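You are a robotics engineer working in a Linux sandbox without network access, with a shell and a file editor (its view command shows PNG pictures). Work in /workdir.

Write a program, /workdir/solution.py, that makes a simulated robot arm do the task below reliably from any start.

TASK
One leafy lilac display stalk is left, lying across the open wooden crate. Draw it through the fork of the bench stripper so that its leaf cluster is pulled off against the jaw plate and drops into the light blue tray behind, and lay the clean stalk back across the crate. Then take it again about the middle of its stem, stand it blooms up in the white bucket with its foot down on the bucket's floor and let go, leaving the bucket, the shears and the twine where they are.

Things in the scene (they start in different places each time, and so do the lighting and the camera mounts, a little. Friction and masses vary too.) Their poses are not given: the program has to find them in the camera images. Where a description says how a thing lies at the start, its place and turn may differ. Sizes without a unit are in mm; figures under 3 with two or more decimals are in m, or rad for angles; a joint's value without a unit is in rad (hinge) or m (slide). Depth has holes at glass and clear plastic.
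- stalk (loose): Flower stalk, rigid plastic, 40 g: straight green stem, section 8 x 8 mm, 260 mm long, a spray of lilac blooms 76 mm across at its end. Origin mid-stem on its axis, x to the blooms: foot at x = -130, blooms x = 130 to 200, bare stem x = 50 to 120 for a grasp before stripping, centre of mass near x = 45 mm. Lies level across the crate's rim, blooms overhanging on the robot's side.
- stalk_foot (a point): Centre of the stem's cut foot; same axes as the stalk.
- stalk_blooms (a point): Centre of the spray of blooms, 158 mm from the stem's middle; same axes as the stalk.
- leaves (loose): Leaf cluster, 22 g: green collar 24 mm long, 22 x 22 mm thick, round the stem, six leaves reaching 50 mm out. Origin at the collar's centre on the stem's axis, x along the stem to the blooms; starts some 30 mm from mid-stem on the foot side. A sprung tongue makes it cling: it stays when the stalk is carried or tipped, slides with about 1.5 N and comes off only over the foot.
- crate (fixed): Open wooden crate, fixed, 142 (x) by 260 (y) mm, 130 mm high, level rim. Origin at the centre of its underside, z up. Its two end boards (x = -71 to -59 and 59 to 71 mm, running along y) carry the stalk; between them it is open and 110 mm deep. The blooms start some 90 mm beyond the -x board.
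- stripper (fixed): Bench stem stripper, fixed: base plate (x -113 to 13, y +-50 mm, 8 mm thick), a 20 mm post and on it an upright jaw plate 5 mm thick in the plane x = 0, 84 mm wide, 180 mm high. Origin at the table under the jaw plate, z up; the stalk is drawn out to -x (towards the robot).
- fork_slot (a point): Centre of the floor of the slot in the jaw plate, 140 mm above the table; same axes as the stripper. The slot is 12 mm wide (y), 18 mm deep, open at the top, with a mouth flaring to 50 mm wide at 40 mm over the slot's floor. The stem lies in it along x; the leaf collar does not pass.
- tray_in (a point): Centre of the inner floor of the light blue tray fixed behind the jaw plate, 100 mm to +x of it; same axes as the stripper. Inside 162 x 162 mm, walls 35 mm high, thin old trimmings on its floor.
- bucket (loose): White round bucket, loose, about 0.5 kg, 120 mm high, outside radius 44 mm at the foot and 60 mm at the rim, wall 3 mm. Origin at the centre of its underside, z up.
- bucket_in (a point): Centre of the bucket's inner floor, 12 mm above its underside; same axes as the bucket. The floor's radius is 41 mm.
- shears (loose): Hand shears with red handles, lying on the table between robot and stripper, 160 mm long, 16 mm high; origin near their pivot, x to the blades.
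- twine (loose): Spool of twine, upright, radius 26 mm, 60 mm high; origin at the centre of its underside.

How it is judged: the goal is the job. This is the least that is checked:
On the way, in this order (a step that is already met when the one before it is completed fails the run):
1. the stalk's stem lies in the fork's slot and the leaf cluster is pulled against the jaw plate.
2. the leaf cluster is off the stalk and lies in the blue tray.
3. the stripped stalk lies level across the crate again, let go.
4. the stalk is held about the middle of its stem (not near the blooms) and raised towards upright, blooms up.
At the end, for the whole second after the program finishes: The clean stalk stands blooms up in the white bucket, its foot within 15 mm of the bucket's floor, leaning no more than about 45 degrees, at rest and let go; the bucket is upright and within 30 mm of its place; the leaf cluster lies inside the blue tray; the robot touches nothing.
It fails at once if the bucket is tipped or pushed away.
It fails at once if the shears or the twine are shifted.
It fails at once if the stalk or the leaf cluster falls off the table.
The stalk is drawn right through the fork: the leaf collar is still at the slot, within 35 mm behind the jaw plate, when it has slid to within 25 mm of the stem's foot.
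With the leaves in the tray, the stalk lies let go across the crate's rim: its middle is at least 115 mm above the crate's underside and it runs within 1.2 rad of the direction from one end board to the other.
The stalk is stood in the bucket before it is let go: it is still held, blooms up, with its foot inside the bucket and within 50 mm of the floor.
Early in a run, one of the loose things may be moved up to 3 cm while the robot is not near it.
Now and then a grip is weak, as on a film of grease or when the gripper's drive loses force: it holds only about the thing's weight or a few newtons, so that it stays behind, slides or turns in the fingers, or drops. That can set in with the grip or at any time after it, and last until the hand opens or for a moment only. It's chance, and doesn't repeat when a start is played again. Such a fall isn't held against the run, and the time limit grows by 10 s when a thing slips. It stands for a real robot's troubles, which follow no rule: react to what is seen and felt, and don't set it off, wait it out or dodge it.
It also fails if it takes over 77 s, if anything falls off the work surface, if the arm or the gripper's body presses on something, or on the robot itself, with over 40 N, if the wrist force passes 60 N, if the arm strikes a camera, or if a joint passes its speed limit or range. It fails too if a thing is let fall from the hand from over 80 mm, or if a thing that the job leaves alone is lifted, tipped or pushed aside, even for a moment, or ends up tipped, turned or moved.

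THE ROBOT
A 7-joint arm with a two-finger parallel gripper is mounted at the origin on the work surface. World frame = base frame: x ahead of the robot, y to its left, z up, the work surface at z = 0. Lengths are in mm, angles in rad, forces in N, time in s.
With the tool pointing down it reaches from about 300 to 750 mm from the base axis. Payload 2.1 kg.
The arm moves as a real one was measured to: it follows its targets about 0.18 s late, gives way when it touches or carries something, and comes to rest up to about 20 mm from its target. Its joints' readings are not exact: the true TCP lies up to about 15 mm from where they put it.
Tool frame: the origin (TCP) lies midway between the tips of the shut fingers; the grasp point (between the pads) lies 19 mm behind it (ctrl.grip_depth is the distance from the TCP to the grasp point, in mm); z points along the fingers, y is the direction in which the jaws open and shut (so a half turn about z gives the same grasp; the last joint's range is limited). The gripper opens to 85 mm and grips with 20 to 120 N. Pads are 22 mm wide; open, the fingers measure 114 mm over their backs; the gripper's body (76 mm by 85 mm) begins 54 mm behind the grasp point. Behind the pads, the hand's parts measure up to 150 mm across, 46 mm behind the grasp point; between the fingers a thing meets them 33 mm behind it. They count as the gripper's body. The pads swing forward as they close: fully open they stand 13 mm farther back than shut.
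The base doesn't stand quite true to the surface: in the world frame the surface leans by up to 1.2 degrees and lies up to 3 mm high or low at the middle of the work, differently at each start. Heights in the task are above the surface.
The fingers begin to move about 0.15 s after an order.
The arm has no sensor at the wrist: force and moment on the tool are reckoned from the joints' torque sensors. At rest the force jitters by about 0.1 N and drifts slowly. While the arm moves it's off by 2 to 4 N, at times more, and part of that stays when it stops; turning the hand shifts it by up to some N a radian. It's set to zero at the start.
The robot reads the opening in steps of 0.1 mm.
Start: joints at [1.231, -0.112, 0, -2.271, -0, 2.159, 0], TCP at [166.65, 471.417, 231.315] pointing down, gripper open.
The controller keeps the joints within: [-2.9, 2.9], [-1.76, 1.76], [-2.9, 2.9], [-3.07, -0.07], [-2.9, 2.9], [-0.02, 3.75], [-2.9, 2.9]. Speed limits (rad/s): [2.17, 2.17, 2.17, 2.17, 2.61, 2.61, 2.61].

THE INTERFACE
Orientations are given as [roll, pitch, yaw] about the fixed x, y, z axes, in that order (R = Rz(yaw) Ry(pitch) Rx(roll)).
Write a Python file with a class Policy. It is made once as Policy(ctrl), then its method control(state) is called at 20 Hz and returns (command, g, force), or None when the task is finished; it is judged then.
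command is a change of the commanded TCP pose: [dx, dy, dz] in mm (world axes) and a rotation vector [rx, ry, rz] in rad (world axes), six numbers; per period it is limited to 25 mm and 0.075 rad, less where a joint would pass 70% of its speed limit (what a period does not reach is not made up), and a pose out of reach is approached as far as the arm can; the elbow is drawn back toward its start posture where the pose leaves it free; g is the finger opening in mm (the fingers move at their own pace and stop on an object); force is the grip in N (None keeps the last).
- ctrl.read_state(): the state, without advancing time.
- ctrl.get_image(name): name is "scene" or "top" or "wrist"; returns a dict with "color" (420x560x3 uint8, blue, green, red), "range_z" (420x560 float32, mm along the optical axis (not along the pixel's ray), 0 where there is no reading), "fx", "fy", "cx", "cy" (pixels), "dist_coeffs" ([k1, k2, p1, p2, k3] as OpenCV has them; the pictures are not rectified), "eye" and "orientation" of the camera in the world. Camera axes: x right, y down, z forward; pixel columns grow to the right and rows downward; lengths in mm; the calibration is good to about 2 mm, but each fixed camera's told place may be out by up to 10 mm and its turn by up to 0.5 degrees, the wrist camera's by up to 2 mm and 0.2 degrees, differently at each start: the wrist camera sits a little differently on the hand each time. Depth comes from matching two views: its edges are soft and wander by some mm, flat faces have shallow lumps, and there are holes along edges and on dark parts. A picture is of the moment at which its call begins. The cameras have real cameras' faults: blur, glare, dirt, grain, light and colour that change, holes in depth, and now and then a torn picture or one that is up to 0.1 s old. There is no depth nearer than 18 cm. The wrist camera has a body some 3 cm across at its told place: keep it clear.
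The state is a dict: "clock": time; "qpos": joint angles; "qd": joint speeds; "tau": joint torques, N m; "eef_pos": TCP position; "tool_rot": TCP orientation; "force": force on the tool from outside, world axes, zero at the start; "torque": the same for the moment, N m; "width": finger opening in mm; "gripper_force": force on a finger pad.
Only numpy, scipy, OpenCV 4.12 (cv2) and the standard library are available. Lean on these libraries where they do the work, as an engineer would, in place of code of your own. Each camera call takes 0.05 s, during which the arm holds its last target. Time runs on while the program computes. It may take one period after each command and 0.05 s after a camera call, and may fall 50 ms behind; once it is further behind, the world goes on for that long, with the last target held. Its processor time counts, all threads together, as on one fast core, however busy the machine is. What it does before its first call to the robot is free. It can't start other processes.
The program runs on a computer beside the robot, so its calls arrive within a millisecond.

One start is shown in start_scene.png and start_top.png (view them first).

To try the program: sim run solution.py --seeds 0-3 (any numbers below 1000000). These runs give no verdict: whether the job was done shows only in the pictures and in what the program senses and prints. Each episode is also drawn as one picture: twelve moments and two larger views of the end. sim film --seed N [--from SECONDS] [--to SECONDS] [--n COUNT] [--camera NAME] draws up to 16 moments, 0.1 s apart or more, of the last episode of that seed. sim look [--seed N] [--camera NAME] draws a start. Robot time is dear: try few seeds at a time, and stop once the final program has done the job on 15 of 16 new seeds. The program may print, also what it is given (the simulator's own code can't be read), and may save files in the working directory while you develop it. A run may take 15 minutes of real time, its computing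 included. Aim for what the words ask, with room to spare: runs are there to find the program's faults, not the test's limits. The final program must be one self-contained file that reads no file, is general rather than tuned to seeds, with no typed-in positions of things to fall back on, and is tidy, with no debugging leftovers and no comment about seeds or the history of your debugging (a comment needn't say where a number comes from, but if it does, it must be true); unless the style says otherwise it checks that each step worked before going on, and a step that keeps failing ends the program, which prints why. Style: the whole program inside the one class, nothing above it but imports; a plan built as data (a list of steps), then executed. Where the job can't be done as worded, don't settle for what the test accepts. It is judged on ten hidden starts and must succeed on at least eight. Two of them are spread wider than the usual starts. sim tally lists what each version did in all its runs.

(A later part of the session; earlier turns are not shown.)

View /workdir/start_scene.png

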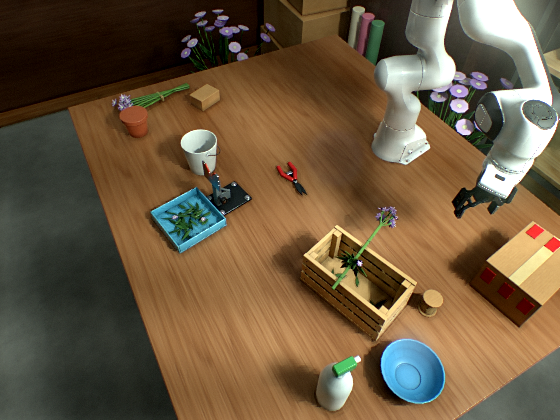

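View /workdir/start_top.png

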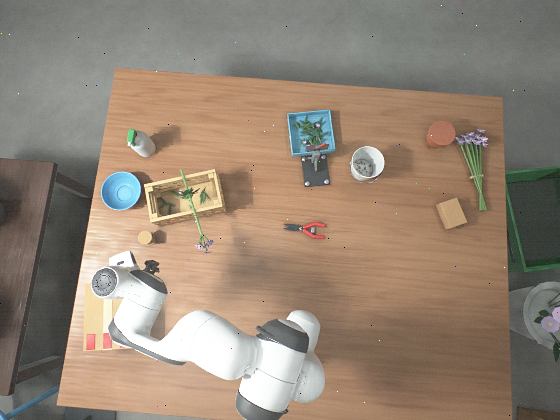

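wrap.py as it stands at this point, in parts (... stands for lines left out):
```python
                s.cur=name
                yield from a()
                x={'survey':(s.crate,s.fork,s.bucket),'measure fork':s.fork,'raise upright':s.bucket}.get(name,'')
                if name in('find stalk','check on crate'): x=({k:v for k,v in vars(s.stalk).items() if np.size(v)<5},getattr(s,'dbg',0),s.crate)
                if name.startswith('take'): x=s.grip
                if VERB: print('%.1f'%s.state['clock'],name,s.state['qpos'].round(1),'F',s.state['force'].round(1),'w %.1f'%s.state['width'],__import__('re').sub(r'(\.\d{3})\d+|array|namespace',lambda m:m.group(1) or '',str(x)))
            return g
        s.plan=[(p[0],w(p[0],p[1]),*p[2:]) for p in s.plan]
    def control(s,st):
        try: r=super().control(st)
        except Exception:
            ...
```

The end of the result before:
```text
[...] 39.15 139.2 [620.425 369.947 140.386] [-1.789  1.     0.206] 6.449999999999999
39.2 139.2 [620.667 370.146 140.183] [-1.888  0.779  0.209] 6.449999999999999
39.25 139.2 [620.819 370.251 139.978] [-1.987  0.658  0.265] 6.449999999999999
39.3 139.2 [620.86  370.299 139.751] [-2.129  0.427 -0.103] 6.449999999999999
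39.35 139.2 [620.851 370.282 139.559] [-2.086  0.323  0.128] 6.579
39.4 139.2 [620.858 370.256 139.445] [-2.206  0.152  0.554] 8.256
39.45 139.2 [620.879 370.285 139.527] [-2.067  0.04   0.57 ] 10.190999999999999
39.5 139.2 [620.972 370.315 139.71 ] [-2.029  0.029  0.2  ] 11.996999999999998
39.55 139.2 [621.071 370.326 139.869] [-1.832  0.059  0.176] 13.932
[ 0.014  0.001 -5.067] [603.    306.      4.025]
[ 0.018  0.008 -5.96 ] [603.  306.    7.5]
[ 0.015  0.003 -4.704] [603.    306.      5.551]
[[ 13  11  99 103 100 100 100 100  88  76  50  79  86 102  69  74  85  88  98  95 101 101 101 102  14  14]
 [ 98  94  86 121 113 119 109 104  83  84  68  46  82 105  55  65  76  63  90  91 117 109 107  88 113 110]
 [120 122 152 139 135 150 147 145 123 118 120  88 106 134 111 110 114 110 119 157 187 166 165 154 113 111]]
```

View /workdir/pics/part_0_2.png

```bash
cd /workdir; cat > t5.py <<'E'
from u import *
from solution import Policy
class Cc:
    def get_image(s,n): return s.im
c=Cc();p=Policy(c)
T=[]
for i in range(8):
    D=pickle.load(open(f'd/s{i}.pk','rb'));c.im=D['top'][0];v=p.look('top');o=c.im['color'].copy();o[p.coloured(v,p.BLUE)]=(0,0,255)
    T.append(cv2.resize(o[100:220,220:340],(400,400),interpolation=0))
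log,ims=pickle.load(open('d/run2.pk','rb'));D=pickle.load(open(f'd/s2.pk','rb'))
for im in (D['scene'][0],ims[7][3]):
    for a in (im['color'],zv(im,-10,100)): T.append(cv2.resize(a[180:280,155:255],(400,400),interpolation=cv2.INTER_CUBIC))
for im in (D['top'][0],ims[8][3]):
    for a in (im['color'],zv(im,-10,100)): T.append(cv2.resize(a[100:170,250:320],(400,400),interpolation=cv2.INTER_CUBIC))
cv2.imwrite('m.png',np.vstack([np.hstack(T[k:k+4]) for k in range(0,len(T),4)]))
E
python3 t5.py
```

View /workdir/m.png

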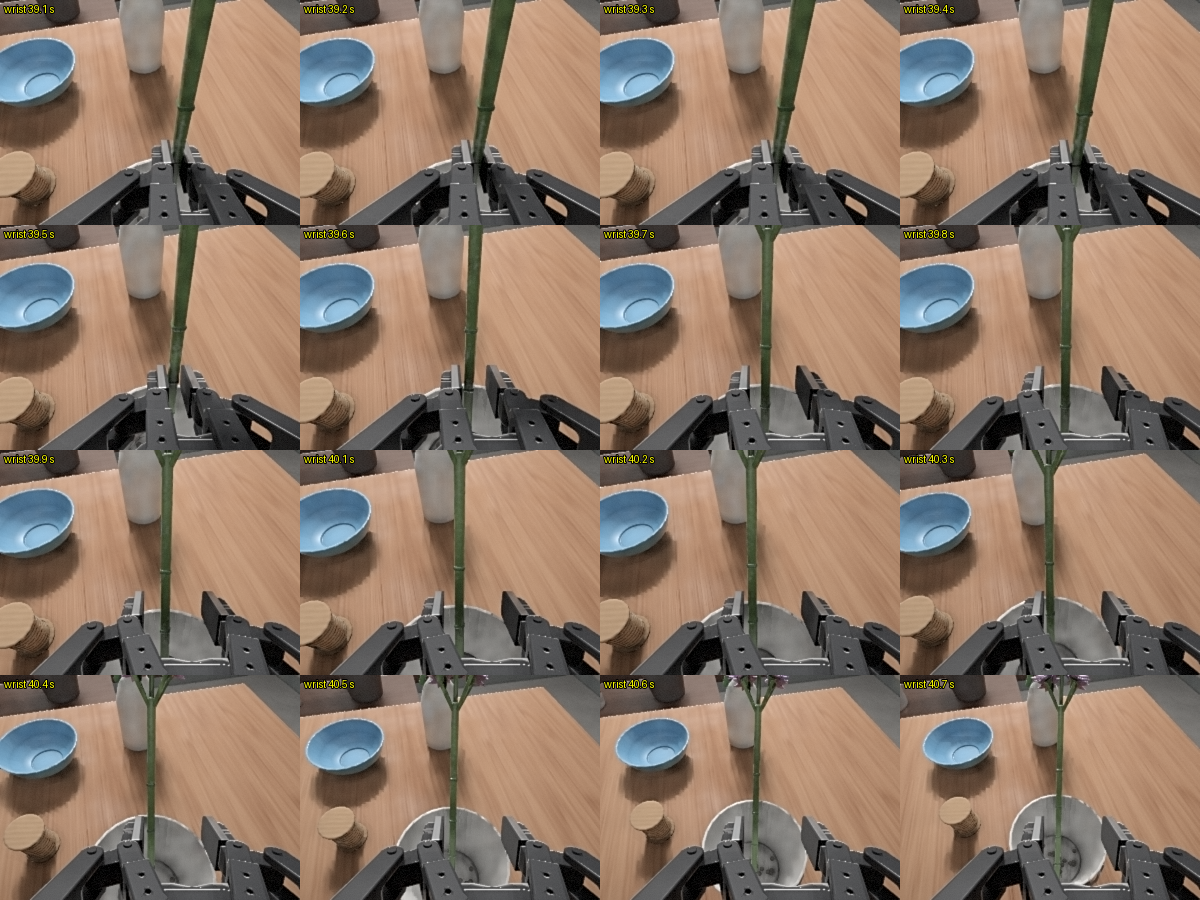

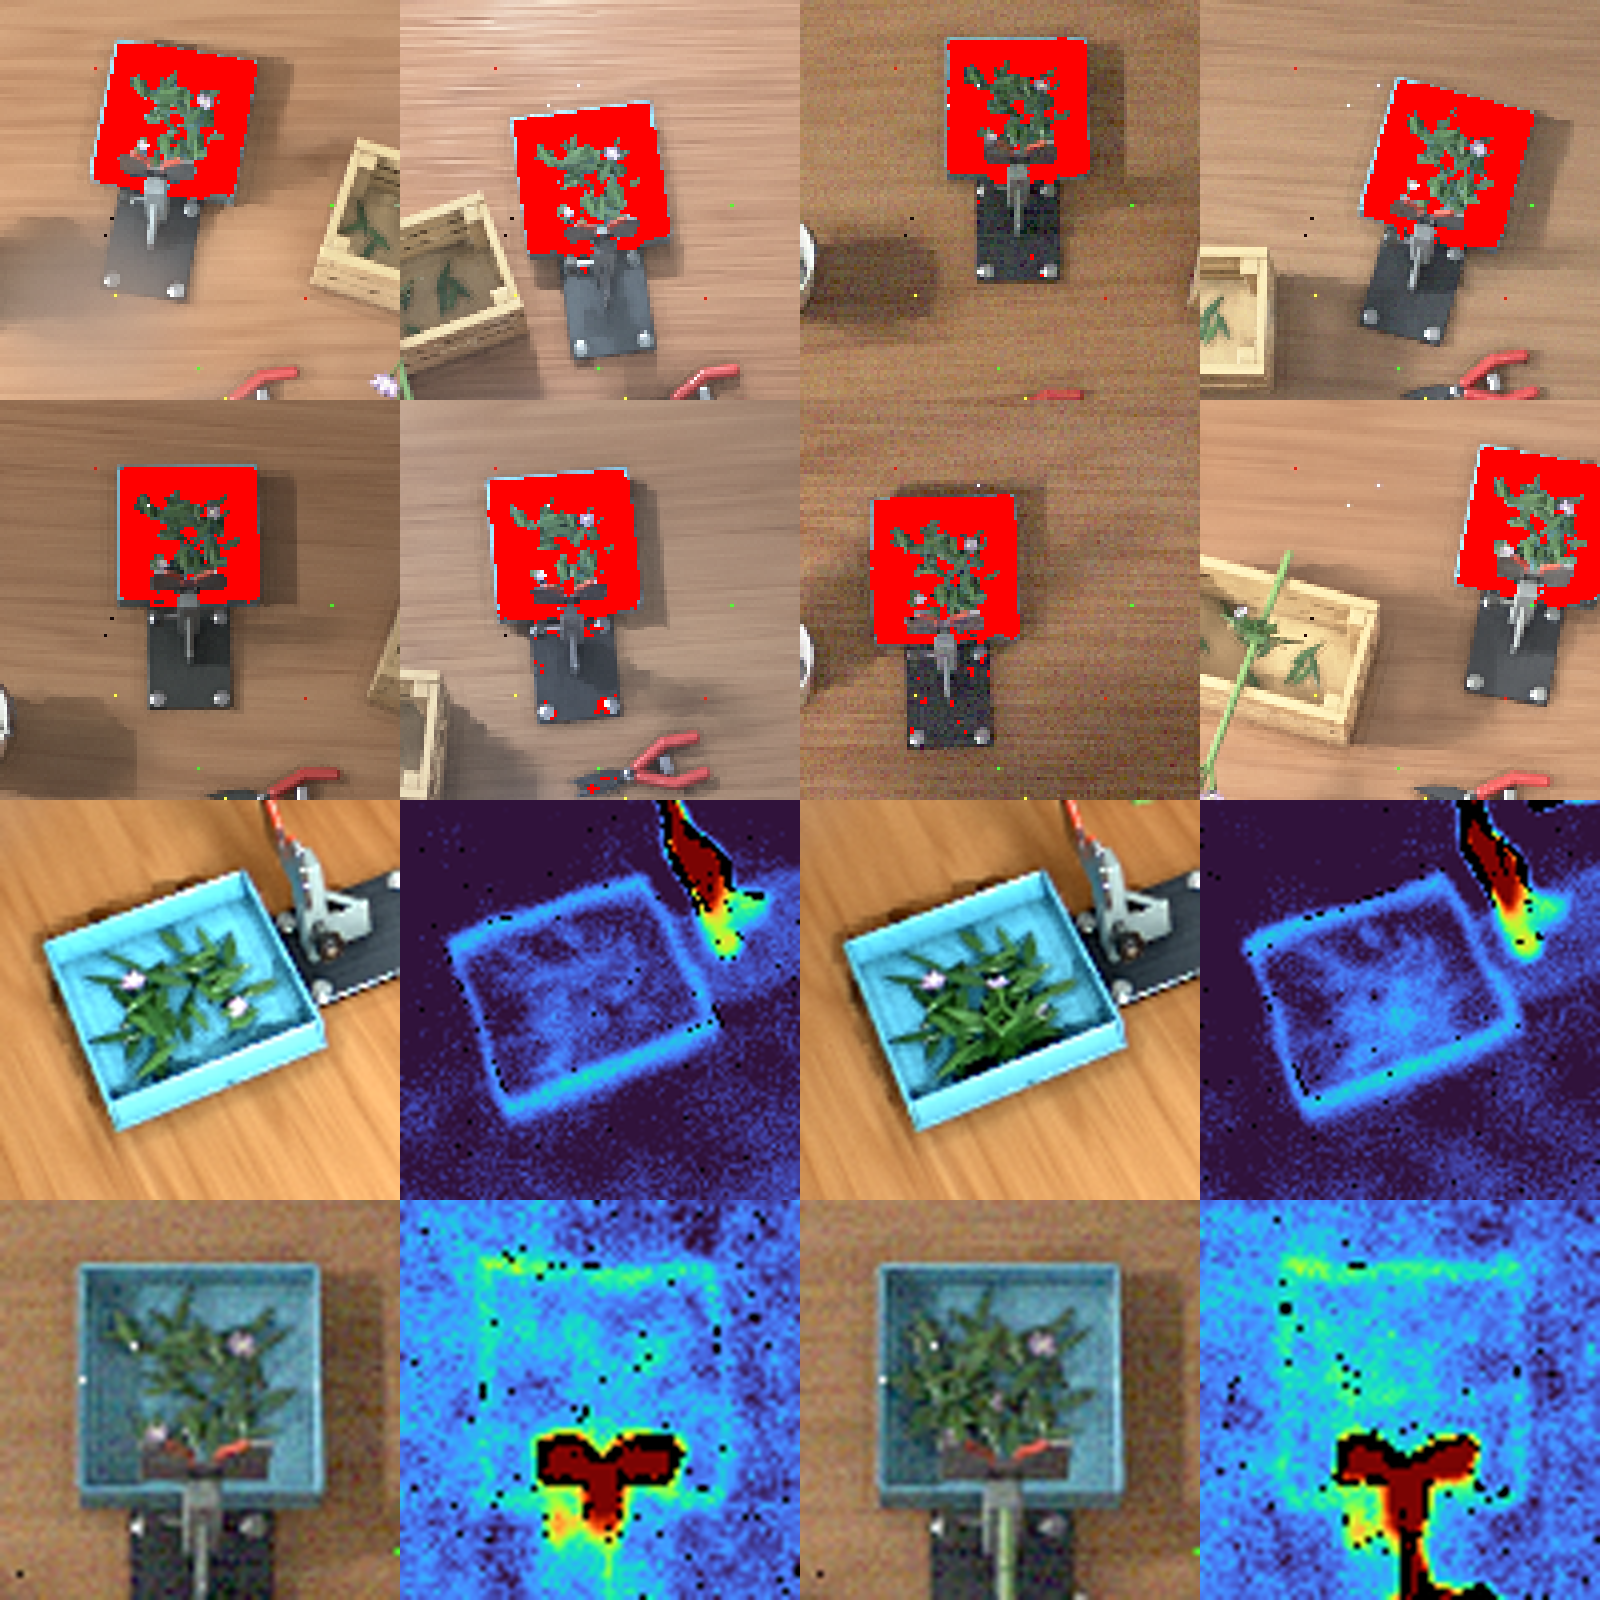

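```bash
cd /workdir; cat > ed.py <<'E'
import re
class Ed:
    def __init__(s): s.t=open('/workdir/solution.py').read()
    def rep(s,a,b):
        assert s.t.count(a)==1,(s.t.count(a),a);s.t=s.t.replace(a,b)
    def fn(s,name,new):
        m=re.search(r'    def %s\(.*?\n(?=\n    (def |@|# ---)|\Z)'%name,s.t,re.S);assert m,name
        s.t=s.t[:m.start()]+new.strip('\n')+'\n'+s.t[m.end():]
    def save(s): open('/workdir/solution.py','w').write(s.t)
E
cat > e1.py <<'E'
from ed import *
e=Ed()
e.rep("FOOT_X, PETALS_X, STEM_RADIUS = -130.0, 175.0, 4.0","FOOT_X, FLARE_X, PETALS_X, STEM_RADIUS = -130.0, 132.0, 160.0, 4.0")
e.rep("BLUE = ((86, 55, 60)","BLUE = ((86, 60, 70)")
e.rep('''    GRIP_FORCE, GRIP_DEPTH, OPENING = 70.0, 16.0, 45.0
    STRIP_GRIP_X, MIDDLE_GRIP_X, MIDDLE_GRIP_TILT = 68.0, 12.0, 0.48
    STAND_LEAN, STAND_OFFSET = 0.2, 26.0
    CARRY_HEIGHT = 235.0
    LAGS = np.array([0.14, 0.23, 0.32])
''','''    FIRM_GRIP, LIGHT_GRIP, GRIP_DEPTH, OPENING = 80.0, 20.0, 17.0, 36.0
    BARE_STEM_XS = (72, 75, 78, 81, 68, 64, 60, 100, 104, 108, 96, 90, 85, 55)  # best first
    MIDDLE_XS, MIDDLE_TILT = (15, 10, 20, 5, 0, 25), 0.48
    STAND_LEAN, STAND_OFFSET = 0.2, 28.0
    TRAVEL_HEIGHT = 215.0

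    # The arm's response: where it is due now, as a weighted mean of earlier targets.
    LAGS = np.array([0.15, 0.22, 0.29, 0.36, 0.55])
    LAG_WEIGHTS = np.array([0.28, 0.38, 0.28, 0.14, -0.08])

''')
e.rep('''        self.opening = 85.0
        self.rays = {}
''','''        self.opening, self.squeeze = 85.0, self.FIRM_GRIP
        self.rays = {}
        self.tray_before = {}
''')
e.rep('''        def not_laid():
            return not (self.stripped and self.stalk.on_crate)
''','''        def not_stood():
            return not self.stalk.in_bucket

        def not_laid():
            return not_stood() and not (self.stripped and self.stalk.on_crate)
''')
e.rep('''            ("take middle", self.take_middle, always, "find stalk"),
            ("raise upright", self.raise_upright, always, "find stalk"),
            ("stand in bucket", self.stand_in_bucket, always, "find stalk"),
            ("let go", self.let_go, always, "find stalk"),
''','''            ("check tray", self.check_tray, not_stood, "check tray"),
            ("take middle", self.take_middle, not_stood, "find stalk"),
            ("raise upright", self.raise_upright, not_stood, "find stalk"),
            ("stand in bucket", self.stand_in_bucket, not_stood, "find stalk"),
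            ("let go", self.let_go, not_stood, "find stalk"),
''')
e.rep("return command, self.opening, self.GRIP_FORCE","return command, self.opening, self.squeeze")
e.rep('''        self.last_seen = (self.crate.pos - 30 * self.along(self.crate.yaw), self.crate.yaw)
''','''        self.tray_before = {"top": view, "scene": self.look("scene")}
        self.last_seen = (self.crate.pos - 20 * self.along(self.crate.yaw), self.crate.yaw)
''')
e.fn('find_stalk','''
    def find_stalk(self):
        """Looks for the stalk with an empty hand, first where it was last known to be."""
        if self.grip:
            yield from self.lay_on_crate()
        place, heading = self.last_seen
        lookouts = [(place, heading, 360)]
        for spot in (place, self.fork.pos * 0.85, self.crate.pos, self.bucket * 0.9):
            lookouts.append((spot, self.bearing(spot), 440))
        yield from self.rise(self.TRAVEL_HEIGHT)
        self.opening = 85.0
        for spot, heading, height in lookouts:
            spot = (spot - 42 * self.along(heading))[:2]
            spot = self.unit(spot) * np.clip(np.linalg.norm(spot), 350, 1060 - height)
            yield from self.move(np.r_[spot, height, heading, 0.0])
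            yield from self.settle(6)
            if self.sight_stalk():
                return
        raise self.Fault("the stalk is nowhere to be seen")
''')
e.rep("self.take(self.STRIP_GRIP_X, 0.0)","self.take(self.BARE_STEM_XS, 0.0)")
e.rep("self.take(self.MIDDLE_GRIP_X, self.MIDDLE_GRIP_TILT)","self.take(self.MIDDLE_XS, self.MIDDLE_TILT)")
e.fn('seat_in_fork','''
    def seat_in_fork(self):
        """Lowers the stem into the slot, with the leaves behind the jaw plate."""
        yield from self.rise(self.TRAVEL_HEIGHT)
        seat = self.in_slot(self.grip.x - 48)
        yield from self.move(self.shifted(seat, 100 * self.UP))
        yield from self.move(self.shifted(seat, 42 * self.UP), speed=100)
        yield from self.settle(2)
        self.check_grip()
        if (yield from self.move(seat, speed=45, force_limit=8)):
            yield from self.rise(self.TRAVEL_HEIGHT + 30)
            raise self.Fault("the stem did not go into the slot")
''')
e.fn('draw_through','''
    def draw_through(self):
        """Pulls the stalk back along its own axis until its foot is clear of the plate."""
        for x, speed in ((-70, 75), (self.FOOT_X - 20, 50), (self.FOOT_X - 20, 50)):
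            goal = self.in_slot(x)
            if np.linalg.norm(goal - self.pose) < 5:
                break
            if (yield from self.move(goal, speed=speed, force_limit=20)):
                yield from self.rise(self.TRAVEL_HEIGHT + 30)
                raise self.Fault("the stalk jammed in the fork")
            self.update_grip()
        self.stripped = True
''')
e.fn('lay_on_crate','''
    def lay_on_crate(self):
        """Lays the stalk over both end boards, its weight between them and the fingers beside them.

        A stalk that has slipped may hang askew: it is carried high and set down in a light
        grip, so that the boards turn it level.
        """
        grip = self.grip

        def resting():
            middle = np.clip(grip.x - 39, 15, 47) if grip.x < 86 else grip.x - 92
            middle = self.crate.pos + middle * self.along(self.crate.yaw, self.crate.dip)
            self.last_seen = (middle, self.crate.yaw)
            return self.carrying(0, middle + self.STEM_RADIUS * self.UP, self.crate.yaw, self.crate.dip)

        if np.linalg.norm(resting()[:2] - self.pose[:2]) > 110:
            height = self.TRAVEL_HEIGHT + (110 if grip.slipped else 0)
            yield from self.rise(height)
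            yield from self.move(np.r_[resting()[:2], height, resting()[3:]])
            self.update_grip()
        rest = resting()
        if grip.slipped:
            yield from self.move(np.r_[rest[:2], max(self.pose[2], rest[2] + 35), rest[3:]])
            self.squeeze = self.LIGHT_GRIP
        yield from self.move(self.shifted(rest, 20 * self.UP), speed=110)
        yield from self.settle(2.5)
        yield from self.move(self.shifted(rest, -2 * self.UP), speed=28, force_limit=9 if grip.slipped else 4)
        yield from self.release()
''')
e.fn('check_on_crate','''
    def check_on_crate(self):
        yield from self.find_stalk()
        if not self.stalk.on_crate:
            raise self.Fault("the stalk does not lie across the crate")
        if not self.stripped:
            raise self.Fault("the leaves are still on the stalk")

    def check_tray(self):
        """The leaves are in the tray if a fixed camera sees new green where the tray was bare."""
        yield from self.wait(0.05)
        self.dbg = [self.new_green_in_tray(before, self.look(camera)) for camera, before in self.tray_before.items()]
''')
e.rep("yield from self.rise(self.CARRY_HEIGHT)\n        goal","yield from self.rise(self.TRAVEL_HEIGHT + 20)\n        goal")
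e.rep('''        self.bucket = self.fit_bucket(self.look("wrist"), self.bucket)''','''        self.check_grip()
        self.bucket = self.fit_bucket(self.look("wrist"), self.bucket)''')
e.rep("foot = self.bucket + 190 * self.along(heading) + 210 * self.UP","foot = self.bucket + 190 * self.along(heading) + 205 * self.UP")
e.fn('stand_in_bucket','''
    def stand_in_bucket(self):
        """Sets the foot on the floor near the far wall, the stem leaning a little towards the rim there."""
        heading = self.stand_heading()
        inwards = self.STAND_OFFSET * self.along(heading)
        foot = self.bucket - inwards + self.BUCKET_FLOOR * self.UP
        stand = self.carrying(self.FOOT_X, foot, heading, np.pi / 2 - self.STAND_LEAN)
        yield from self.move(self.shifted(stand, 160 * self.UP + inwards))
        yield from self.settle(6)
        self.check_grip()
        if (yield from self.move(self.shifted(stand, 25 * self.UP + 0.2 * inwards), speed=110, force_limit=7)):
            raise self.Fault("the stalk met something on its way into the bucket")
        yield from self.settle(2)
        self.dbg = yield from self.move(self.shifted(stand, -20 * self.UP), speed=18, force_limit=3)
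        self.dbg = self.dbg, self.state["eef_pos"] - stand[:3]
        yield from self.wait(0.2)
''')
e.fn('let_go','''
    def let_go(self):
        """Opens the hand, backs away from the stem and looks at the result."""
        yield from self.release()
        back = self.along(self.pose[3])
        yield from self.move(self.shifted(self.pose, 70 * back + 50 * self.UP), speed=120)
        self.opening = 85.0
        yield from self.move(self.pose + np.r_[90 * back + 160 * self.UP, 0, -0.15])
        yield from self.settle(6)
        self.last_seen = (self.bucket, self.bearing(self.bucket))
        for _ in range(6):
            before = self.stalk
            if self.sight_stalk() and self.stalk.in_bucket and before.to_foot @ self.stalk.to_foot > np.cos(0.015):
                return
            yield from self.wait(0.6)
        yield from self.rise(420)
        raise self.Fault("the stalk does not stand still in the bucket")
''')
e.fn('take','''
    def take(self, xs, tilt):
        """Grips the stem at the first free x, the fingers tilted towards the foot, and tries a short lift."""
        stalk = self.stalk
        pose = min((self.grasp_pose(x, tilt) for x in xs), key=self.obstruction)
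        self.opening, self.squeeze = self.OPENING, self.FIRM_GRIP
        above = self.shifted(pose, 45 * self.UP)
        yield from self.move(above, speed=200, via=above + [0.25, 0.25, 0.6, 0.4, 0.4] * (self.pose - above))
        yield from self.settle(3)
        if (yield from self.move(pose, speed=65, force_limit=8)):
            raise self.Fault("the fingers met something on their way to the stem")
        yield from self.settle(1.2, patience=0.7)
        self.opening = 0.0
        yield from self.wait(0.55)
        if not 4 < self.state["width"] < 13:
            yield from self.release()
            raise self.Fault("the fingers did not close on the stem")
        middle, to_foot = self.tool_turn().inv().apply([stalk.pos - self.state["eef_pos"], stalk.to_foot])
        x = middle[0] / to_foot[0]
        self.grip = grip = SimpleNamespace(x=x, depth=x * to_foot[2] - middle[2], slipped=False,
                                           angle=np.arctan2(to_foot[2], to_foot[0]))
        stalk.on_crate = False
        _, _, grip.side, grip.skew, grip.match = self.fit_held_stem(
            self.look("wrist"), grip.angle, grip.depth, np.arange(-4, 4, 0.15), np.arange(-0.03, 0.03, 0.002))
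        yield from self.move(self.shifted(pose, 30 * self.UP), speed=70)
        yield from self.wait(0.3)
        self.check_grip()

    def grasp_pose(self, x, tilt):
        stalk = self.stalk
        place = stalk.pos - x * stalk.to_foot
        pose = np.r_[place, self.heading_for(stalk), np.clip(tilt + np.arcsin(stalk.to_foot[2]), -0.45, 0.6)]
        depth = np.clip(place[2] - self.above_table(stalk.view, place[:2], 6)[2], 4, self.GRIP_DEPTH)
        return self.shifted(pose, depth * self.turn(pose).apply(self.UP))

    def obstruction(self, pose):
        """How much of the stalk's surroundings lies where the open hand would be; a few stray points count as none."""
        x, y, z = self.turn(pose).inv().apply(self.stalk.surroundings - pose[:3]).T
        fingers = (np.abs(x) < 19) & (np.abs(np.abs(y) - 25) < 15) & (z < 2)
        body = (np.abs(x) < 45) & (np.abs(y) < 75) & (z < -55)
        return np.sum(fingers | body) // 6
''')
e.fn('check_grip','''
    def update_grip(self):
        """Sees whether the stalk has turned or slid in the fingers; a second picture must confirm it."""
        grip = self.grip
        for _ in range(2):
            view = self.look("wrist")
            angle, depth, _, _, match = self.fit_held_stem(
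                view, grip.angle + np.arange(-1.5, 0.8, 0.02), grip.depth + np.arange(-16, 17, 4), grip.side, grip.skew)
            x = self.held_x(view, angle, depth)
            self.dbg2(angle - grip.angle, depth - grip.depth, x - grip.x, match, grip.match, grip.side, grip.skew)
            if abs(angle - grip.angle) < 0.11 and abs(x - grip.x) < 10 and match > 0.6 * grip.match:
                return
        grip.slipped, grip.x = True, x

    def check_grip(self):
        self.update_grip()
        if self.grip.slipped:
            raise self.Fault("the stalk moved in the fingers")

    def in_slot(self, x):
        return self.carrying(x, self.fork.pos + 7 * self.UP, self.fork.yaw, self.fork.dip)
''')
e.fn('tick','''
    def tick(self, pose):
        """One period: advances the path and corrects the arm's sag and sticking with a PI term."""
        position, force = self.state["eef_pos"], self.state["force"]
        if self.grip and self.state["width"] < 3:
            self.grip = None
            self.last_seen = (position, self.bearing(position))
            raise self.Fault("the stalk slipped out of the fingers")
        now = self.ctrl.read_state()["clock"]
        self.trail.append(np.r_[now - 0.049, self.pose])
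        self.trail.append(np.r_[now, pose])
        times, *columns = np.transpose(self.trail)
        due = np.array([np.interp(self.state["clock"] - self.LAGS, times, column) for column in columns])
        error = self.offset(due @ self.LAG_WEIGHTS, position, self.tool_turn())
        unstick = np.repeat([2.0, 0.006], 3)
        correction = 0.1 * (error + np.clip(error, -unstick, unstick)) + 0.2 * (error - self.last_error)
        if np.linalg.norm(force) > 12:
            correction = np.r_[0.04 * force, 0, 0, 0]  # give way instead of pressing on
        command = self.offset(pose, self.pose[:3], self.turn(self.pose)) + correction
        self.pose, self.last_error = pose, error
        yield command
''')
e.rep("deque(maxlen=16)","deque(maxlen=32)")
e.rep('''        for u in np.linspace(0, 1, int(duration * 20) + 2)[1:]:
''','''        catch_up = np.ones(4 if force_limit else 0)
        for u in np.r_[np.linspace(0, 1, int(duration * 20) + 2)[1:], catch_up]:
''')
e.rep("np.sqrt(length / 300)","np.sqrt(length / 220)")
e.rep('''        if camera not in self.rays:
            matrix = np.array([[image["fx"], 0, image["cx"]], [0, image["fy"], image["cy"]], [0, 0, 1]])
''','''        matrix = np.array([[image["fx"], 0, image["cx"]], [0, image["fy"], image["cy"]], [0, 0, 1]])
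        turn = Rotation.from_euler("xyz", image["orientation"]).as_matrix()
        if camera not in self.rays:
''')
e.rep('''        image = self.ctrl.get_image(camera)
''','''        self.state = self.ctrl.read_state()
        image = self.ctrl.get_image(camera)
''')
e.rep('''Rotation.from_euler("xyz", image["orientation"]).as_matrix())
        points''','''turn)
        points''')
e.rep('''            eye=eye, rays=rays, points=points, table=table, pixel_area=(depth / image["fx"]) ** 2,''','''            eye=eye, rays=rays, depth=depth, points=points, table=table, focal=image["fx"], projection=matrix @ turn.T,''')
e.rep("view.pixel_area[lilac]","(view.depth[lilac] / view.focal) ** 2")
e.rep("cv2.MORPH_CLOSE, np.ones((5, 5))","cv2.MORPH_OPEN, np.ones((3, 3))")
e.rep('''    def find_blooms(self''','''    def new_green_in_tray(self, before, after):
        """The area, in square mm, that was the tray's blue and has turned green."""
        centre = self.fork.pos + self.TRAY_OFFSET * self.along(self.fork.yaw)
        changed = self.within(before, centre, 130) & self.coloured(before, self.BLUE) & self.coloured(after, self.GREEN)
        return np.sum((before.depth[changed] / before.focal) ** 2)

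    def sight_stalk(self):
        """Updates what is known of the stalk from the wrist camera; False if it is not in view."""
        stalk = self.fit_stalk(self.look("wrist")) or self.fit_stalk(self.look("wrist"))
        if stalk:
            self.stalk = stalk
            self.last_seen = (stalk.pos, self.heading_for(stalk))
            if stalk.on_crate or not self.stripped:
                self.stripped = not stalk.leafy
        return stalk is not None

    def find_blooms(self''')
a=e.t.index("        run = (cloud - middle) @ to_foot");b=e.t.index("    def search_stem")
e.t=e.t[:a]+'''        run, across, behind = np.array([to_foot, side, away]) @ (cloud - middle).T
        leaves = np.sum((np.abs(run - 70) < 100) & (np.abs(np.abs(across) - 32) < 18) & (np.abs(behind) < 40))
        on_crate = (self.crate_outline(middle[None, :2] - self.crate.pos[:2], self.crate.yaw)[0] < 10
                    and abs(middle[2] - self.above_table(view, middle[:2], self.CRATE_HEIGHT)[2]) < 14
                    and abs(to_foot[2]) < 0.1 and abs(to_foot @ self.along(self.crate.yaw)) > 0.6)
        if on_crate:
            self.crate = self.fit_crate(view, np.r_[self.crate.pos[:2], self.crate.yaw], band=5)
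        foot = middle - self.FOOT_X * to_foot - self.bucket
        in_bucket = np.linalg.norm(foot[:2]) < 60 and foot[2] < 40 and to_foot[2] < -0.67
        around = (self.within(view, middle, 220) & ~green & ~self.coloured(view, self.LILAC))[::2, ::2]
        return SimpleNamespace(pos=middle, to_foot=to_foot, leafy=leaves > 50, on_crate=on_crate, in_bucket=in_bucket,
                               view=view, surroundings=view.points[::2, ::2][around], leaves=leaves, foot=foot)

'''+e.t[b:]
e.rep('''    # ------------------------------------------------------------- geometry
''','''    def fit_held_stem(self, view, *ranges):
        """The (angle, depth, side, skew, match) of the stem's outline that best fits the wrist picture.

        Angle and depth place the stem between the pads; side and skew take up the camera's mounting error.
        """
        options = [grid.reshape(-1, 1) for grid in np.meshgrid(*ranges)]
        angle, depth, side, skew = options
        run = np.linspace(14, np.clip(self.FLARE_X - self.grip.x - 12, 30, 85), 14)
        to_pixels = view.projection @ self.tool_turn().as_matrix()
        axis = np.dstack([-run * np.cos(angle), side + skew * run, -depth - run * np.sin(angle)])
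        axis = axis @ to_pixels.T + view.projection @ (self.state["eef_pos"] - view.eye)
        green = cv2.GaussianBlur(self.coloured(view, self.GREEN).astype(np.float32), (0, 0), 2)
        match = 0
        for y, weight in ((-5, -0.5), (-3.2, 0.5), (3.2, 0.5), (5, -0.5)):
            pixels = axis + y * to_pixels[:, 1]
            pixels = np.float32(pixels[..., :2] / pixels[..., 2:])
            match = match + weight * cv2.remap(green, pixels, None, cv2.INTER_LINEAR).mean(axis=1)
        best = np.argmax(match - 0.01 * np.abs(depth[:, 0] - self.grip.depth))
        return *(option[best, 0] for option in options), match[best]

    def held_x(self, view, angle, depth):
        """Where the stem is gripped, from where it flares into the blooms; unchanged if that is out of view."""
        near = self.coloured(view, self.GREEN) & (view.depth == 0)
        near = cv2.morphologyEx(near.astype(np.uint8), cv2.MORPH_OPEN, np.ones((5, 5))) > 0
        axes = (self.tool_turn() * Rotation.from_euler("y", -angle)).as_matrix()
        eye = (view.eye - self.state["eef_pos"] + depth * self.tool_turn().apply(self.UP)) @ axes
        rays = view.rays[near] @ axes
        hits = eye - rays * (eye[2] / rays[:, 2:])
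        flare = -hits[(np.abs(np.abs(hits[:, 1] - self.grip.side) - 12) < 5) & (hits[:, 0] < -10), 0]
        if len(flare) < 100:
            return self.grip.x
        return self.FLARE_X - np.sort(flare)[30]

    # ------------------------------------------------------------- geometry
''')
e.save()
t=open('wrap.py').read()
t=t.replace("'check on crate')","'check on crate','let go')").replace("if np.size(v)<5}","if k not in('view','surroundings')}").replace("                if VERB","                if name in('check tray','stand in bucket'): x=getattr(s,'dbg','')\n                if VERB")
t=t.replace("    def control(s,st):","    def dbg2(s,*a): print('      grip',np.array(a))\n    def control(s,st):")
open('wrap.py','w').write(t)
E
python3 e1.py; OMP_NUM_THREADS=1 python3 t2.py | cut -c1-150 | grep '^[0-9]'; ./go.sh 0-3
```

```text
seed 0: ran (49.65 s)
  peaks : {'wrist_N': 4.81, 'joint_speed': 0.67}
    0.1 survey [ 1.2 -0.1 -0.  -2.3  0.   2.2 -0. ] F [ 0.  -0.1  0.1] w 85.4 ((pos=([ 591.351, -222.981,  139.242]), yaw=-0.336, dip=0.006), (pos=([670.864,  96.707, 153.285]), yaw=-0.196, dip=0.005), ([568.519, 354.988,  16.973]))
    3.6 measure fork [ 0.4 -0.  -0.2 -2.2 -0.3  2.6  0.6] F [ 3.4 -4.3  0.4] w 85.0 (pos=([680.284,  96.51 , 156.592]), yaw=-0.196, dip=-0.028)
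    6.2 find stalk [-0.1  0.  -0.3 -1.8  0.   1.8 -0. ] F [ 3.5 -4.8 -1.4] w 85.0 ({'pos': ([ 582.702, -209.146,  143.521]), 'to_foot': ([ 0.964, -0.263,  0.026]), 'leafy': True, 'on_crate': True, 'in_bucket': False, 'leaves': 87, 'foot': ([ 139.561, -598.322,  129.916])}, (246, 288.568, 23), (pos=([ 603.571, -237.125,  140.655]), yaw=-0.347, dip=-0.027))
          grip [-0.02   0.     2.287  0.659  0.623 -0.7    0.008]
    11.3 take bare stem [-0.3  0.1 -0.1 -2.2  0.   2.4 -0.1] F [ 1.  -5.1 -2.1] w 5.9 (x=72.686, depth=16.230, slipped=False, angle=0.003, side=-0.700, skew=0.008, match=0.623)
          grip [-0.04   0.     4.41   0.741  0.623 -0.7    0.008]
    16.2 seat in fork [ 0.1  0.4  0.1 -1.9 -0.   2.3  0.4] F [ 2.6 -3.6 -1.6] w 5.9 
          grip [ 0.04   0.     2.17   0.635  0.623 -0.7    0.008]
          grip [-0.02   0.     2.611  0.624  0.623 -0.7    0.008]
    19.6 draw through [ 0.2 -0.   0.1 -2.5 -0.   2.4  0.5] F [ 3.8 -4.4 -1.9] w 5.9 
          grip [ 0.02   0.     2.049  0.729  0.623 -0.7    0.008]
    25.1 lay on crate [-0.3  0.3 -0.1 -2.   0.   2.4 -0.1] F [ 2.9 -5.9 -0.3] w 36.0 
    27.8 check on crate [-0.3  0.3 -0.  -1.4  0.   1.7 -0. ] F [ 3.1 -5.3 -1.1] w 85.0 ({'pos': ([ 631.642, -251.727,  143.369]), 'to_foot': ([ 0.938, -0.347,  0.026]), 'leafy': False, 'on_crate': True, 'in_bucket': False, 'leaves': 0, 'foot': ([ 185.012, -651.781,  129.838])}, (252, 290.295, 29), (pos=([ 604.434, -236.407,  138.667]), yaw=-0.357, dip=-0.027))
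    27.9 check tray [-0.3  0.3 -0.  -1.5  0.   1.7 -0. ] F [ 2.4 -4.8 -0.9] w 85.0 [1677.728, 1541.947]
          grip [ 0.     0.     0.     0.791  0.815 -1.45   0.002]
    33.1 take middle [-0.4  0.2  0.  -2.2  0.1  3.  -0.1] F [ 1.2 -4.6  3.9] w 6.2 (x=14.419, depth=16.367, slipped=False, angle=0.485, side=-1.450, skew=0.002, match=0.815)
          grip [ 0.04  -4.     0.     0.798  0.815 -1.45   0.002]
    37.5 raise upright [ 0.  -0.1  0.1 -2.2  1.   2.   1.3] F [-0.6 -7.9 -3.7] w 6.2 [571.775 343.264   9.372]
          grip [-0.02   0.     0.     0.715  0.815 -1.45   0.002]
    44.1 stand in bucket [ 0.2  0.4  0.3 -2.   1.4  2.6  1.1] F [-1.7 -7.5 -3.8] w 6.2 (True, ([-5.935, -4.82 , -0.986]))
    48.3 let go [ 0.1 -0.1  0.  -2.2  1.2  2.1  1.2] F [-1.3 -6.5 -4.1] w 85.0 ({'pos': ([583.878, 393.784, 128.907]), 'to_foot': ([-0.143, -0.628, -0.765]), 'leafy': False, 'on_crate': False, 'in_bucket': True, 'leaves': 0, 'foot': ([ -6.503, -31.087,  20.066])}, (246, 275.698, 19), (pos=([ 604.434, -236.407,  138.667]), yaw=-0.357, dip=-0.027))
    Done: the clean stalk stands in the bucket.
seed 1: stopped at 75.01 s: the program stopped with an error, or used up its computing time (75.01 s, 0.06 s of it while the program computed)
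  peaks : {'wrist_N': 3.94, 'joint_speed': 0.64}
    Traceback (most recent call last):
      File "/workdir/dev.py", line 749, in control
        pickle.dump((s.log,s.ims),open(f'/workdir/d/r{k}.pk','wb'))
        ~~~~~~~~~~~^^^^^^^^^^^^^^^^^^^^^^^^^^^^^^^^^^^^^^^^^^^^^^^^
    OSError: [Errno 27] File too large
    0.2 survey [ 1.2 -0.1  0.  -2.3  0.   2.2 -0. ] F [-0.   0.1 -0. ] w 85.3 ((pos=([538.648, 300.93 , 129.865]), yaw=0.297, dip=0.017), (pos=([589.975,  69.468, 137.504]), yaw=0.090, dip=0.019), ([ 561.547, -256.602,   -3.835]))
    3.6 measure fork [ 0.3 -0.2 -0.3 -2.5 -0.1  2.7  0.1] F [-4.3  2.6 -1.7] w 85.0 (pos=([617.476,  52.552, 152.421]), yaw=0.090, dip=-0.015)
    6.0 find stalk [ 0.5 -0.   0.  -1.8  0.   1.8  0.2] F [-3.7  0.4  1.4] w 85.0 ({'pos': ([530.378, 292.901, 143.32 ]), 'to_foot': ([0.966, 0.259, 0.014]), 'leafy': True, 'on_crate': True, 'in_bucket': False, 'leaves': 192, 'foot': ([ 94.393, 583.13 , 149.017])}, (246, 291.364, 24), (pos=([567.557, 287.911, 141.279]), yaw=0.309, dip=-0.018))
          grip [-0.02   0.    -0.107  0.759  0.756  1.7    0.006]
    11.2 take bare stem [ 0.5  0.1  0.  -2.3 -0.   2.4  0.3] F [-1.7  0.3 -0.7] w 6.1 (x=75.424, depth=16.440, slipped=False, angle=0.004, side=1.699, skew=0.006, match=0.756)
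          grip [-0.06   0.     0.051  0.747  0.756  1.7    0.006]
    15.8 seat in fork [ 0.2  0.2 -0.1 -2.1  0.   2.4 -0. ] F [-3.6  0.3 -2. ] w 6.1 
          grip [-0.04   0.    -0.007  0.686  0.756  1.7    0.006]
          grip [-0.02   0.    -0.471  0.694  0.756  1.7    0.006]
    19.2 draw through [ 0.1 -0.3 -0.  -2.7 -0.   2.5  0. ] F [-2.1 -1.5 -0.5] w 5.9 
          grip [ 0.02   0.    -0.435  0.719  0.756  1.7    0.006]
    24.5 lay on crate [ 0.4  0.3  0.1 -2.1 -0.   2.4  0.2] F [-1.8  0.8  0. ] w 36.0 
    27.2 check on crate [ 0.4  0.2  0.  -1.5 -0.   1.7  0.2] F [-1.2 -1.1 -1. ] w 85.0 ({'pos': ([601.708, 293.723, 141.923]), 'to_foot': ([0.953, 0.302, 0.011]), 'leafy': False, 'on_crate': True, 'in_bucket': False, 'leaves': 0, 'foot': ([164.071, 589.624, 147.194])}, (258, 293.700, 30), (pos=([568.35 , 287.821, 138.647]), yaw=0.295, dip=-0.017))
    27.3 check tray [ 0.4  0.2  0.  -1.5 -0.   1.7  0.2] F [-1.5 -0.8 -1.6] w 85.0 [1179.237, 856.065]
          grip [ 0.02   0.     0.     0.792  0.785  1.55  -0.004]
    32.5 take middle [ 0.6  0.2 -0.1 -2.2 -0.3  3.   0.4] F [-4.4  1.  -0.1] w 6.2 (x=14.076, depth=16.227, slipped=False, angle=0.485, side=1.549, skew=-0.003, match=0.785)
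          grip [ 0.     0.     0.     0.831  0.785  1.55  -0.004]
    37.1 raise upright [ 0.1 -0.2  0.  -2.3 -1.   2.  -1.2] F [0.7 3.5 1.1] w 6.2 [ 593.252 -267.965    8.747]
          grip [ 0.     0.     0.     0.793  0.785  1.55  -0.004]
    44.5 stand in bucket [-0.1  0.4 -0.2 -2.  -1.4  2.5 -1. ] F [1.2 4.7 2.2] w 6.2 (True, ([  1.522,  -0.717, -11.144]))
    52.8 s: 'let go' failed: the stalk does not stand still in the bucket
    65.5 s: 'find stalk' failed: the stalk is nowhere to be seen
seed 2: ran (69.7 s)
  peaks : {'wrist_N': 8.21, 'joint_speed': 0.65}
    0.1 survey [ 1.2 -0.1 -0.  -2.3  0.   2.2 -0. ] F [ 0.  -0.1 -0.1] w 85.4 ((pos=([ 564.18 , -312.999,  129.719]), yaw=-0.285, dip=-0.001), (pos=([692.88 ,  19.676, 145.526]), yaw=-0.057, dip=-0.005), ([601.92 , 319.861,   9.466]))
    3.9 measure fork [ 0.3  0.  -0.3 -2.2 -0.   2.7  0.1] F [ 0.2 -2.3  1.7] w 85.0 (pos=([698.166,  17.901, 151.355]), yaw=-0.057, dip=-0.034)
    6.5 find stalk [-0.3  0.1 -0.3 -1.7  0.   1.8 -0.3] F [-1.5 -1.6  0.8] w 85.0 ({'pos': ([ 540.027, -314.689,  135.668]), 'to_foot': ([ 0.949, -0.314,  0.026]), 'leafy': True, 'on_crate': True, 'in_bucket': False, 'leaves': 132, 'foot': ([  61.488, -675.363,  129.554])}, (240, 291.813, 24), (pos=([ 568.072, -327.562,  132.551]), yaw=-0.293, dip=-0.026))
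          grip [-0.02   0.     2.509  0.733  0.728 -0.25   0.   ]
    11.7 take bare stem [-0.5  0.1 -0.1 -2.2  0.   2.4 -0.3] F [-1.9 -2.2 -1.1] w 6.1 (x=72.822, depth=16.038, slipped=False, angle=0.003, side=-0.250, skew=2.775e-17, match=0.728)
          grip [ 0.12   0.     3.673  0.716  0.728 -0.25   0.   ]
          grip [ 0.12   0.     3.676  0.72   0.728 -0.25   0.   ]
    15.4 s: 'seat in fork' failed: the stalk moved in the fingers
          grip [ 0.1    0.    -0.045  0.69   0.728 -0.25   0.   ]
    25.1 find stalk [-0.5  0.3 -0.  -1.4  0.   1.7 -0.2] F [-0.4 -2.6  0.5] w 85.0 ({'pos': ([ 597.91 , -340.125,  140.93 ]), 'to_foot': ([ 0.952, -0.296,  0.08 ]), 'leafy': True, 'on_crate': True, 'in_bucket': False, 'leaves': 64, 'foot': ([ 119.728, -698.482,  141.805])}, (240, 290.922, 24), (pos=([ 568.937, -326.793,  130.922]), yaw=-0.300, dip=-0.027))
          grip [ 0.02   0.     2.589  0.7    0.749 -0.4    0.004]
    30.3 take bare stem [-0.5  0.3 -0.  -2.   0.   2.4 -0.3] F [-1.2 -1.2 -0.2] w 6.2 (x=72.424, depth=16.585, slipped=False, angle=0.003, side=-0.400, skew=0.004, match=0.749)
          grip [ 0.02   0.     4.21   0.726  0.749 -0.4    0.004]
    35.2 seat in fork [-0.   0.4  0.1 -1.8 -0.   2.3  0.1] F [-1.9 -2.  -1.1] w 6.2 
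          grip [ 0.02   0.     2.261  0.704  0.749 -0.4    0.004]
          grip [ 0.06   0.     1.85   0.697  0.749 -0.4    0.004]
    38.6 draw through [ 0.  -0.   0.  -2.5 -0.   2.5  0.1] F [-1.1 -1.9 -0.7] w 6.2 
          grip [ 0.06   0.     2.201  0.722  0.749 -0.4    0.004]
    44.2 lay on crate [-0.5  0.4 -0.1 -2.   0.   2.4 -0.3] F [-1.  -1.5 -0.1] w 36.0 
    47.0 check on crate [-0.5  0.3 -0.  -1.4  0.   1.7 -0.2] F [-0.2 -2.2 -0.7] w 85.0 ({'pos': ([ 598.306, -340.11 ,  135.696]), 'to_foot': ([ 0.953, -0.303,  0.027]), 'leafy': False, 'on_crate': True, 'in_bucket': False, 'leaves': 0, 'foot': ([ 120.222, -699.373,  129.702])}, (252, 289.911, 29), (pos=([ 568.739, -327.519,  130.937]), yaw=-0.307, dip=-0.027))
    47.1 check tray [-0.5  0.3 -0.  -1.4  0.   1.7 -0.2] F [-1.  -2.2 -1. ] w 85.0 [1657.883, 1114.010]
          grip [ 0.     0.     0.     0.827  0.839 -1.3    0.   ]
    52.4 take middle [-0.7  0.3  0.2 -2.2  0.3  3.  -0.5] F [-0.2  0.   0. ] w 6.3 (x=11.403, depth=15.590, slipped=False, angle=0.488, side=-1.300, skew=2.775e-17, match=0.839)
          grip [ 0.02  -4.     0.     0.689  0.839 -1.3    0.   ]
    56.9 raise upright [-0.1 -0.1  0.1 -2.2  1.   2.1  1.3] F [-2.  -0.5 -2.1] w 6.3 [603.914 306.174   4.173]
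          grip [-0.02   0.     0.     0.663  0.839 -1.3    0.   ]
    63.5 stand in bucket [ 0.1  0.5  0.3 -1.9  1.3  2.6  1.1] F [-1.1 -0.5  1.6] w 6.3 (True, ([-6.736, -4.52 ,  0.345]))
    68.3 let go [ 0.  -0.1  0.  -2.2  1.2  2.1  1.2] F [-2.7  0.4 -1.1] w 85.0 ({'pos': ([614.522, 354.857, 122.991]), 'to_foot': ([-0.209, -0.594, -0.777]), 'leafy': False, 'on_crate': False, 'in_bucket': True, 'leaves': 0, 'foot': ([-16.533, -28.514,  17.802])}, (174, 276.556, 18), (pos=([ 568.739, -327.519,  130.937]), yaw=-0.307, dip=-0.027))
    Done: the clean stalk stands in the bucket.
seed 3: ran (50.21 s, 0.11 s of it while the program computed)
  peaks : {'wrist_N': 4.77, 'joint_speed': 0.63}
    0.1 survey [ 1.2 -0.1  0.  -2.3 -0.   2.2  0. ] F [-0.  -0.  -0.1] w 85.4 ((pos=([473.161, 346.899, 136.291]), yaw=0.038, dip=-0.019), (pos=([601.949,  50.511, 148.594]), yaw=-0.205, dip=-0.018), ([ 506.529, -250.228,    6.58 ]))
    3.6 measure fork [ 0.3 -0.2 -0.1 -2.5 -0.3  2.6  0.6] F [-0.3 -3.  -1.9] w 85.0 (pos=([609.562,  59.199, 152.798]), yaw=-0.205, dip=-0.048)
    6.2 find stalk [ 0.6 -0.1  0.1 -1.9  0.   1.8  0.7] F [ 1.5 -0.  -2.2] w 85.0 ({'pos': ([455.848, 351.922, 142.609]), 'to_foot': ([0.998, 0.028, 0.051]), 'leafy': True, 'on_crate': True, 'in_bucket': False, 'leaves': 131, 'foot': ([ 79.097, 605.815, 142.674])}, (234, 288.245, 24), (pos=([490.184, 359.138, 140.79 ]), yaw=0.048, dip=-0.052))
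          grip [ 0.     0.    -1.778  0.672  0.636  0.05   0.008]
    11.3 take bare stem [ 0.7  0.   0.  -2.3 -0.1  2.4  0.8] F [-0.6 -1.8 -3.2] w 5.9 (x=71.685, depth=16.645, slipped=False, angle=0.005, side=0.049, skew=0.008, match=0.636)
          grip [ 0.04   0.    -0.775  0.722  0.636  0.05   0.008]
    16.1 seat in fork [ 0.2  0.2 -0.1 -2.2  0.   2.4  0.3] F [ 1.3 -3.  -1.6] w 5.9 
          grip [ 0.06   0.    -2.186  0.709  0.636  0.05   0.008]
          grip [ 0.06   0.    -2.848  0.732  0.636  0.05   0.008]
    19.4 draw through [ 0.2 -0.2  0.  -2.7 -0.   2.5  0.5] F [ 0.3 -2.4 -1.7] w 5.9 
          grip [ 0.04   0.    -1.059  0.687  0.636  0.05   0.008]
    24.7 lay on crate [ 0.6  0.2  0.1 -2.2 -0.1  2.4  0.7] F [-0.2 -0.9 -1. ] w 36.0 
    27.4 check on crate [ 0.6  0.1  0.  -1.6 -0.   1.8  0.6] F [ 0.4 -2.4 -2.7] w 85.0 ({'pos': ([520.263, 357.413, 143.667]), 'to_foot': ([0.998, 0.041, 0.052]), 'leafy': False, 'on_crate': True, 'in_bucket': False, 'leaves': 0, 'foot': ([143.449, 612.969, 143.849])}, (258, 287.992, 29), (pos=([490.854, 359.009, 138.645]), yaw=0.039, dip=-0.052))
    27.6 check tray [ 0.6  0.1  0.  -1.6 -0.   1.8  0.6] F [-0.5 -2.  -3.2] w 85.0 [774.363, 722.065]
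          grip [ 0.     0.     0.     0.78   0.764  0.65  -0.016]
    32.8 take middle [ 0.8  0.2 -0.1 -2.3 -0.8  2.8  1.3] F [-0.8 -2.6 -0.6] w 6.1 (x=11.816, depth=17.059, slipped=False, angle=0.485, side=0.649, skew=-0.015, match=0.764)
          grip [-0.02   0.     0.     0.81   0.764  0.65  -0.016]
    37.6 raise upright [ 0.2 -0.4 -0.  -2.4 -1.   1.9 -1.2] F [ 0.1 -0.4 -1.9] w 6.1 [ 527.574 -231.954    5.712]
          grip [-0.02   0.     0.     0.778  0.764  0.65  -0.016]
    44.6 stand in bucket [-0.2  0.3 -0.1 -2.3 -1.6  2.5 -0.9] F [-3.7  1.1 -1.9] w 6.1 (True, ([-0.588,  1.17 , -9.923]))
    48.8 let go [-0.1 -0.3  0.2 -2.4 -1.1  2.  -1.2] F [-0.9 -0.3 -2.7] w 85.0 ({'pos': ([ 550.03 , -273.777,  122.633]), 'to_foot': ([-0.294,  0.568, -0.768]), 'leafy': False, 'on_crate': False, 'in_bucket': True, 'leaves': 0, 'foot': ([-15.79 ,  32.058,  17.027])}, (240, 272.311, 27), (pos=([490.854, 359.009, 138.645]), yaw=0.039, dip=-0.052))
    Done: the clean stalk stands in the bucket.
seed 0 drawn, picture: /workdir/pics/film_14_0.png
seed 1 drawn, picture: /workdir/pics/film_14_1.png
seed 2 drawn, picture: /workdir/pics/film_14_2.png
seed 3 drawn, picture: /workdir/pics/film_14_3.png
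4 run
Traceback (most recent call last):
  File "/workdir/t2.py", line 9, in <module>
    t=time.process_time();v=p.look('top');p.crate=p.fit_crate(v,p.search_crate(v));p.fork=p.search_fork(v);b=p.fit_bucket(v,p.search_bucket(v))
                            ~~~~~~^^^^^^^
  File "/workdir/solution.py", line 422, in look
    self.state = self.ctrl.read_state()
                 ^^^^^^^^^^^^^^^^^^^^
AttributeError: 'C' object has no attribute 'read_state'
```

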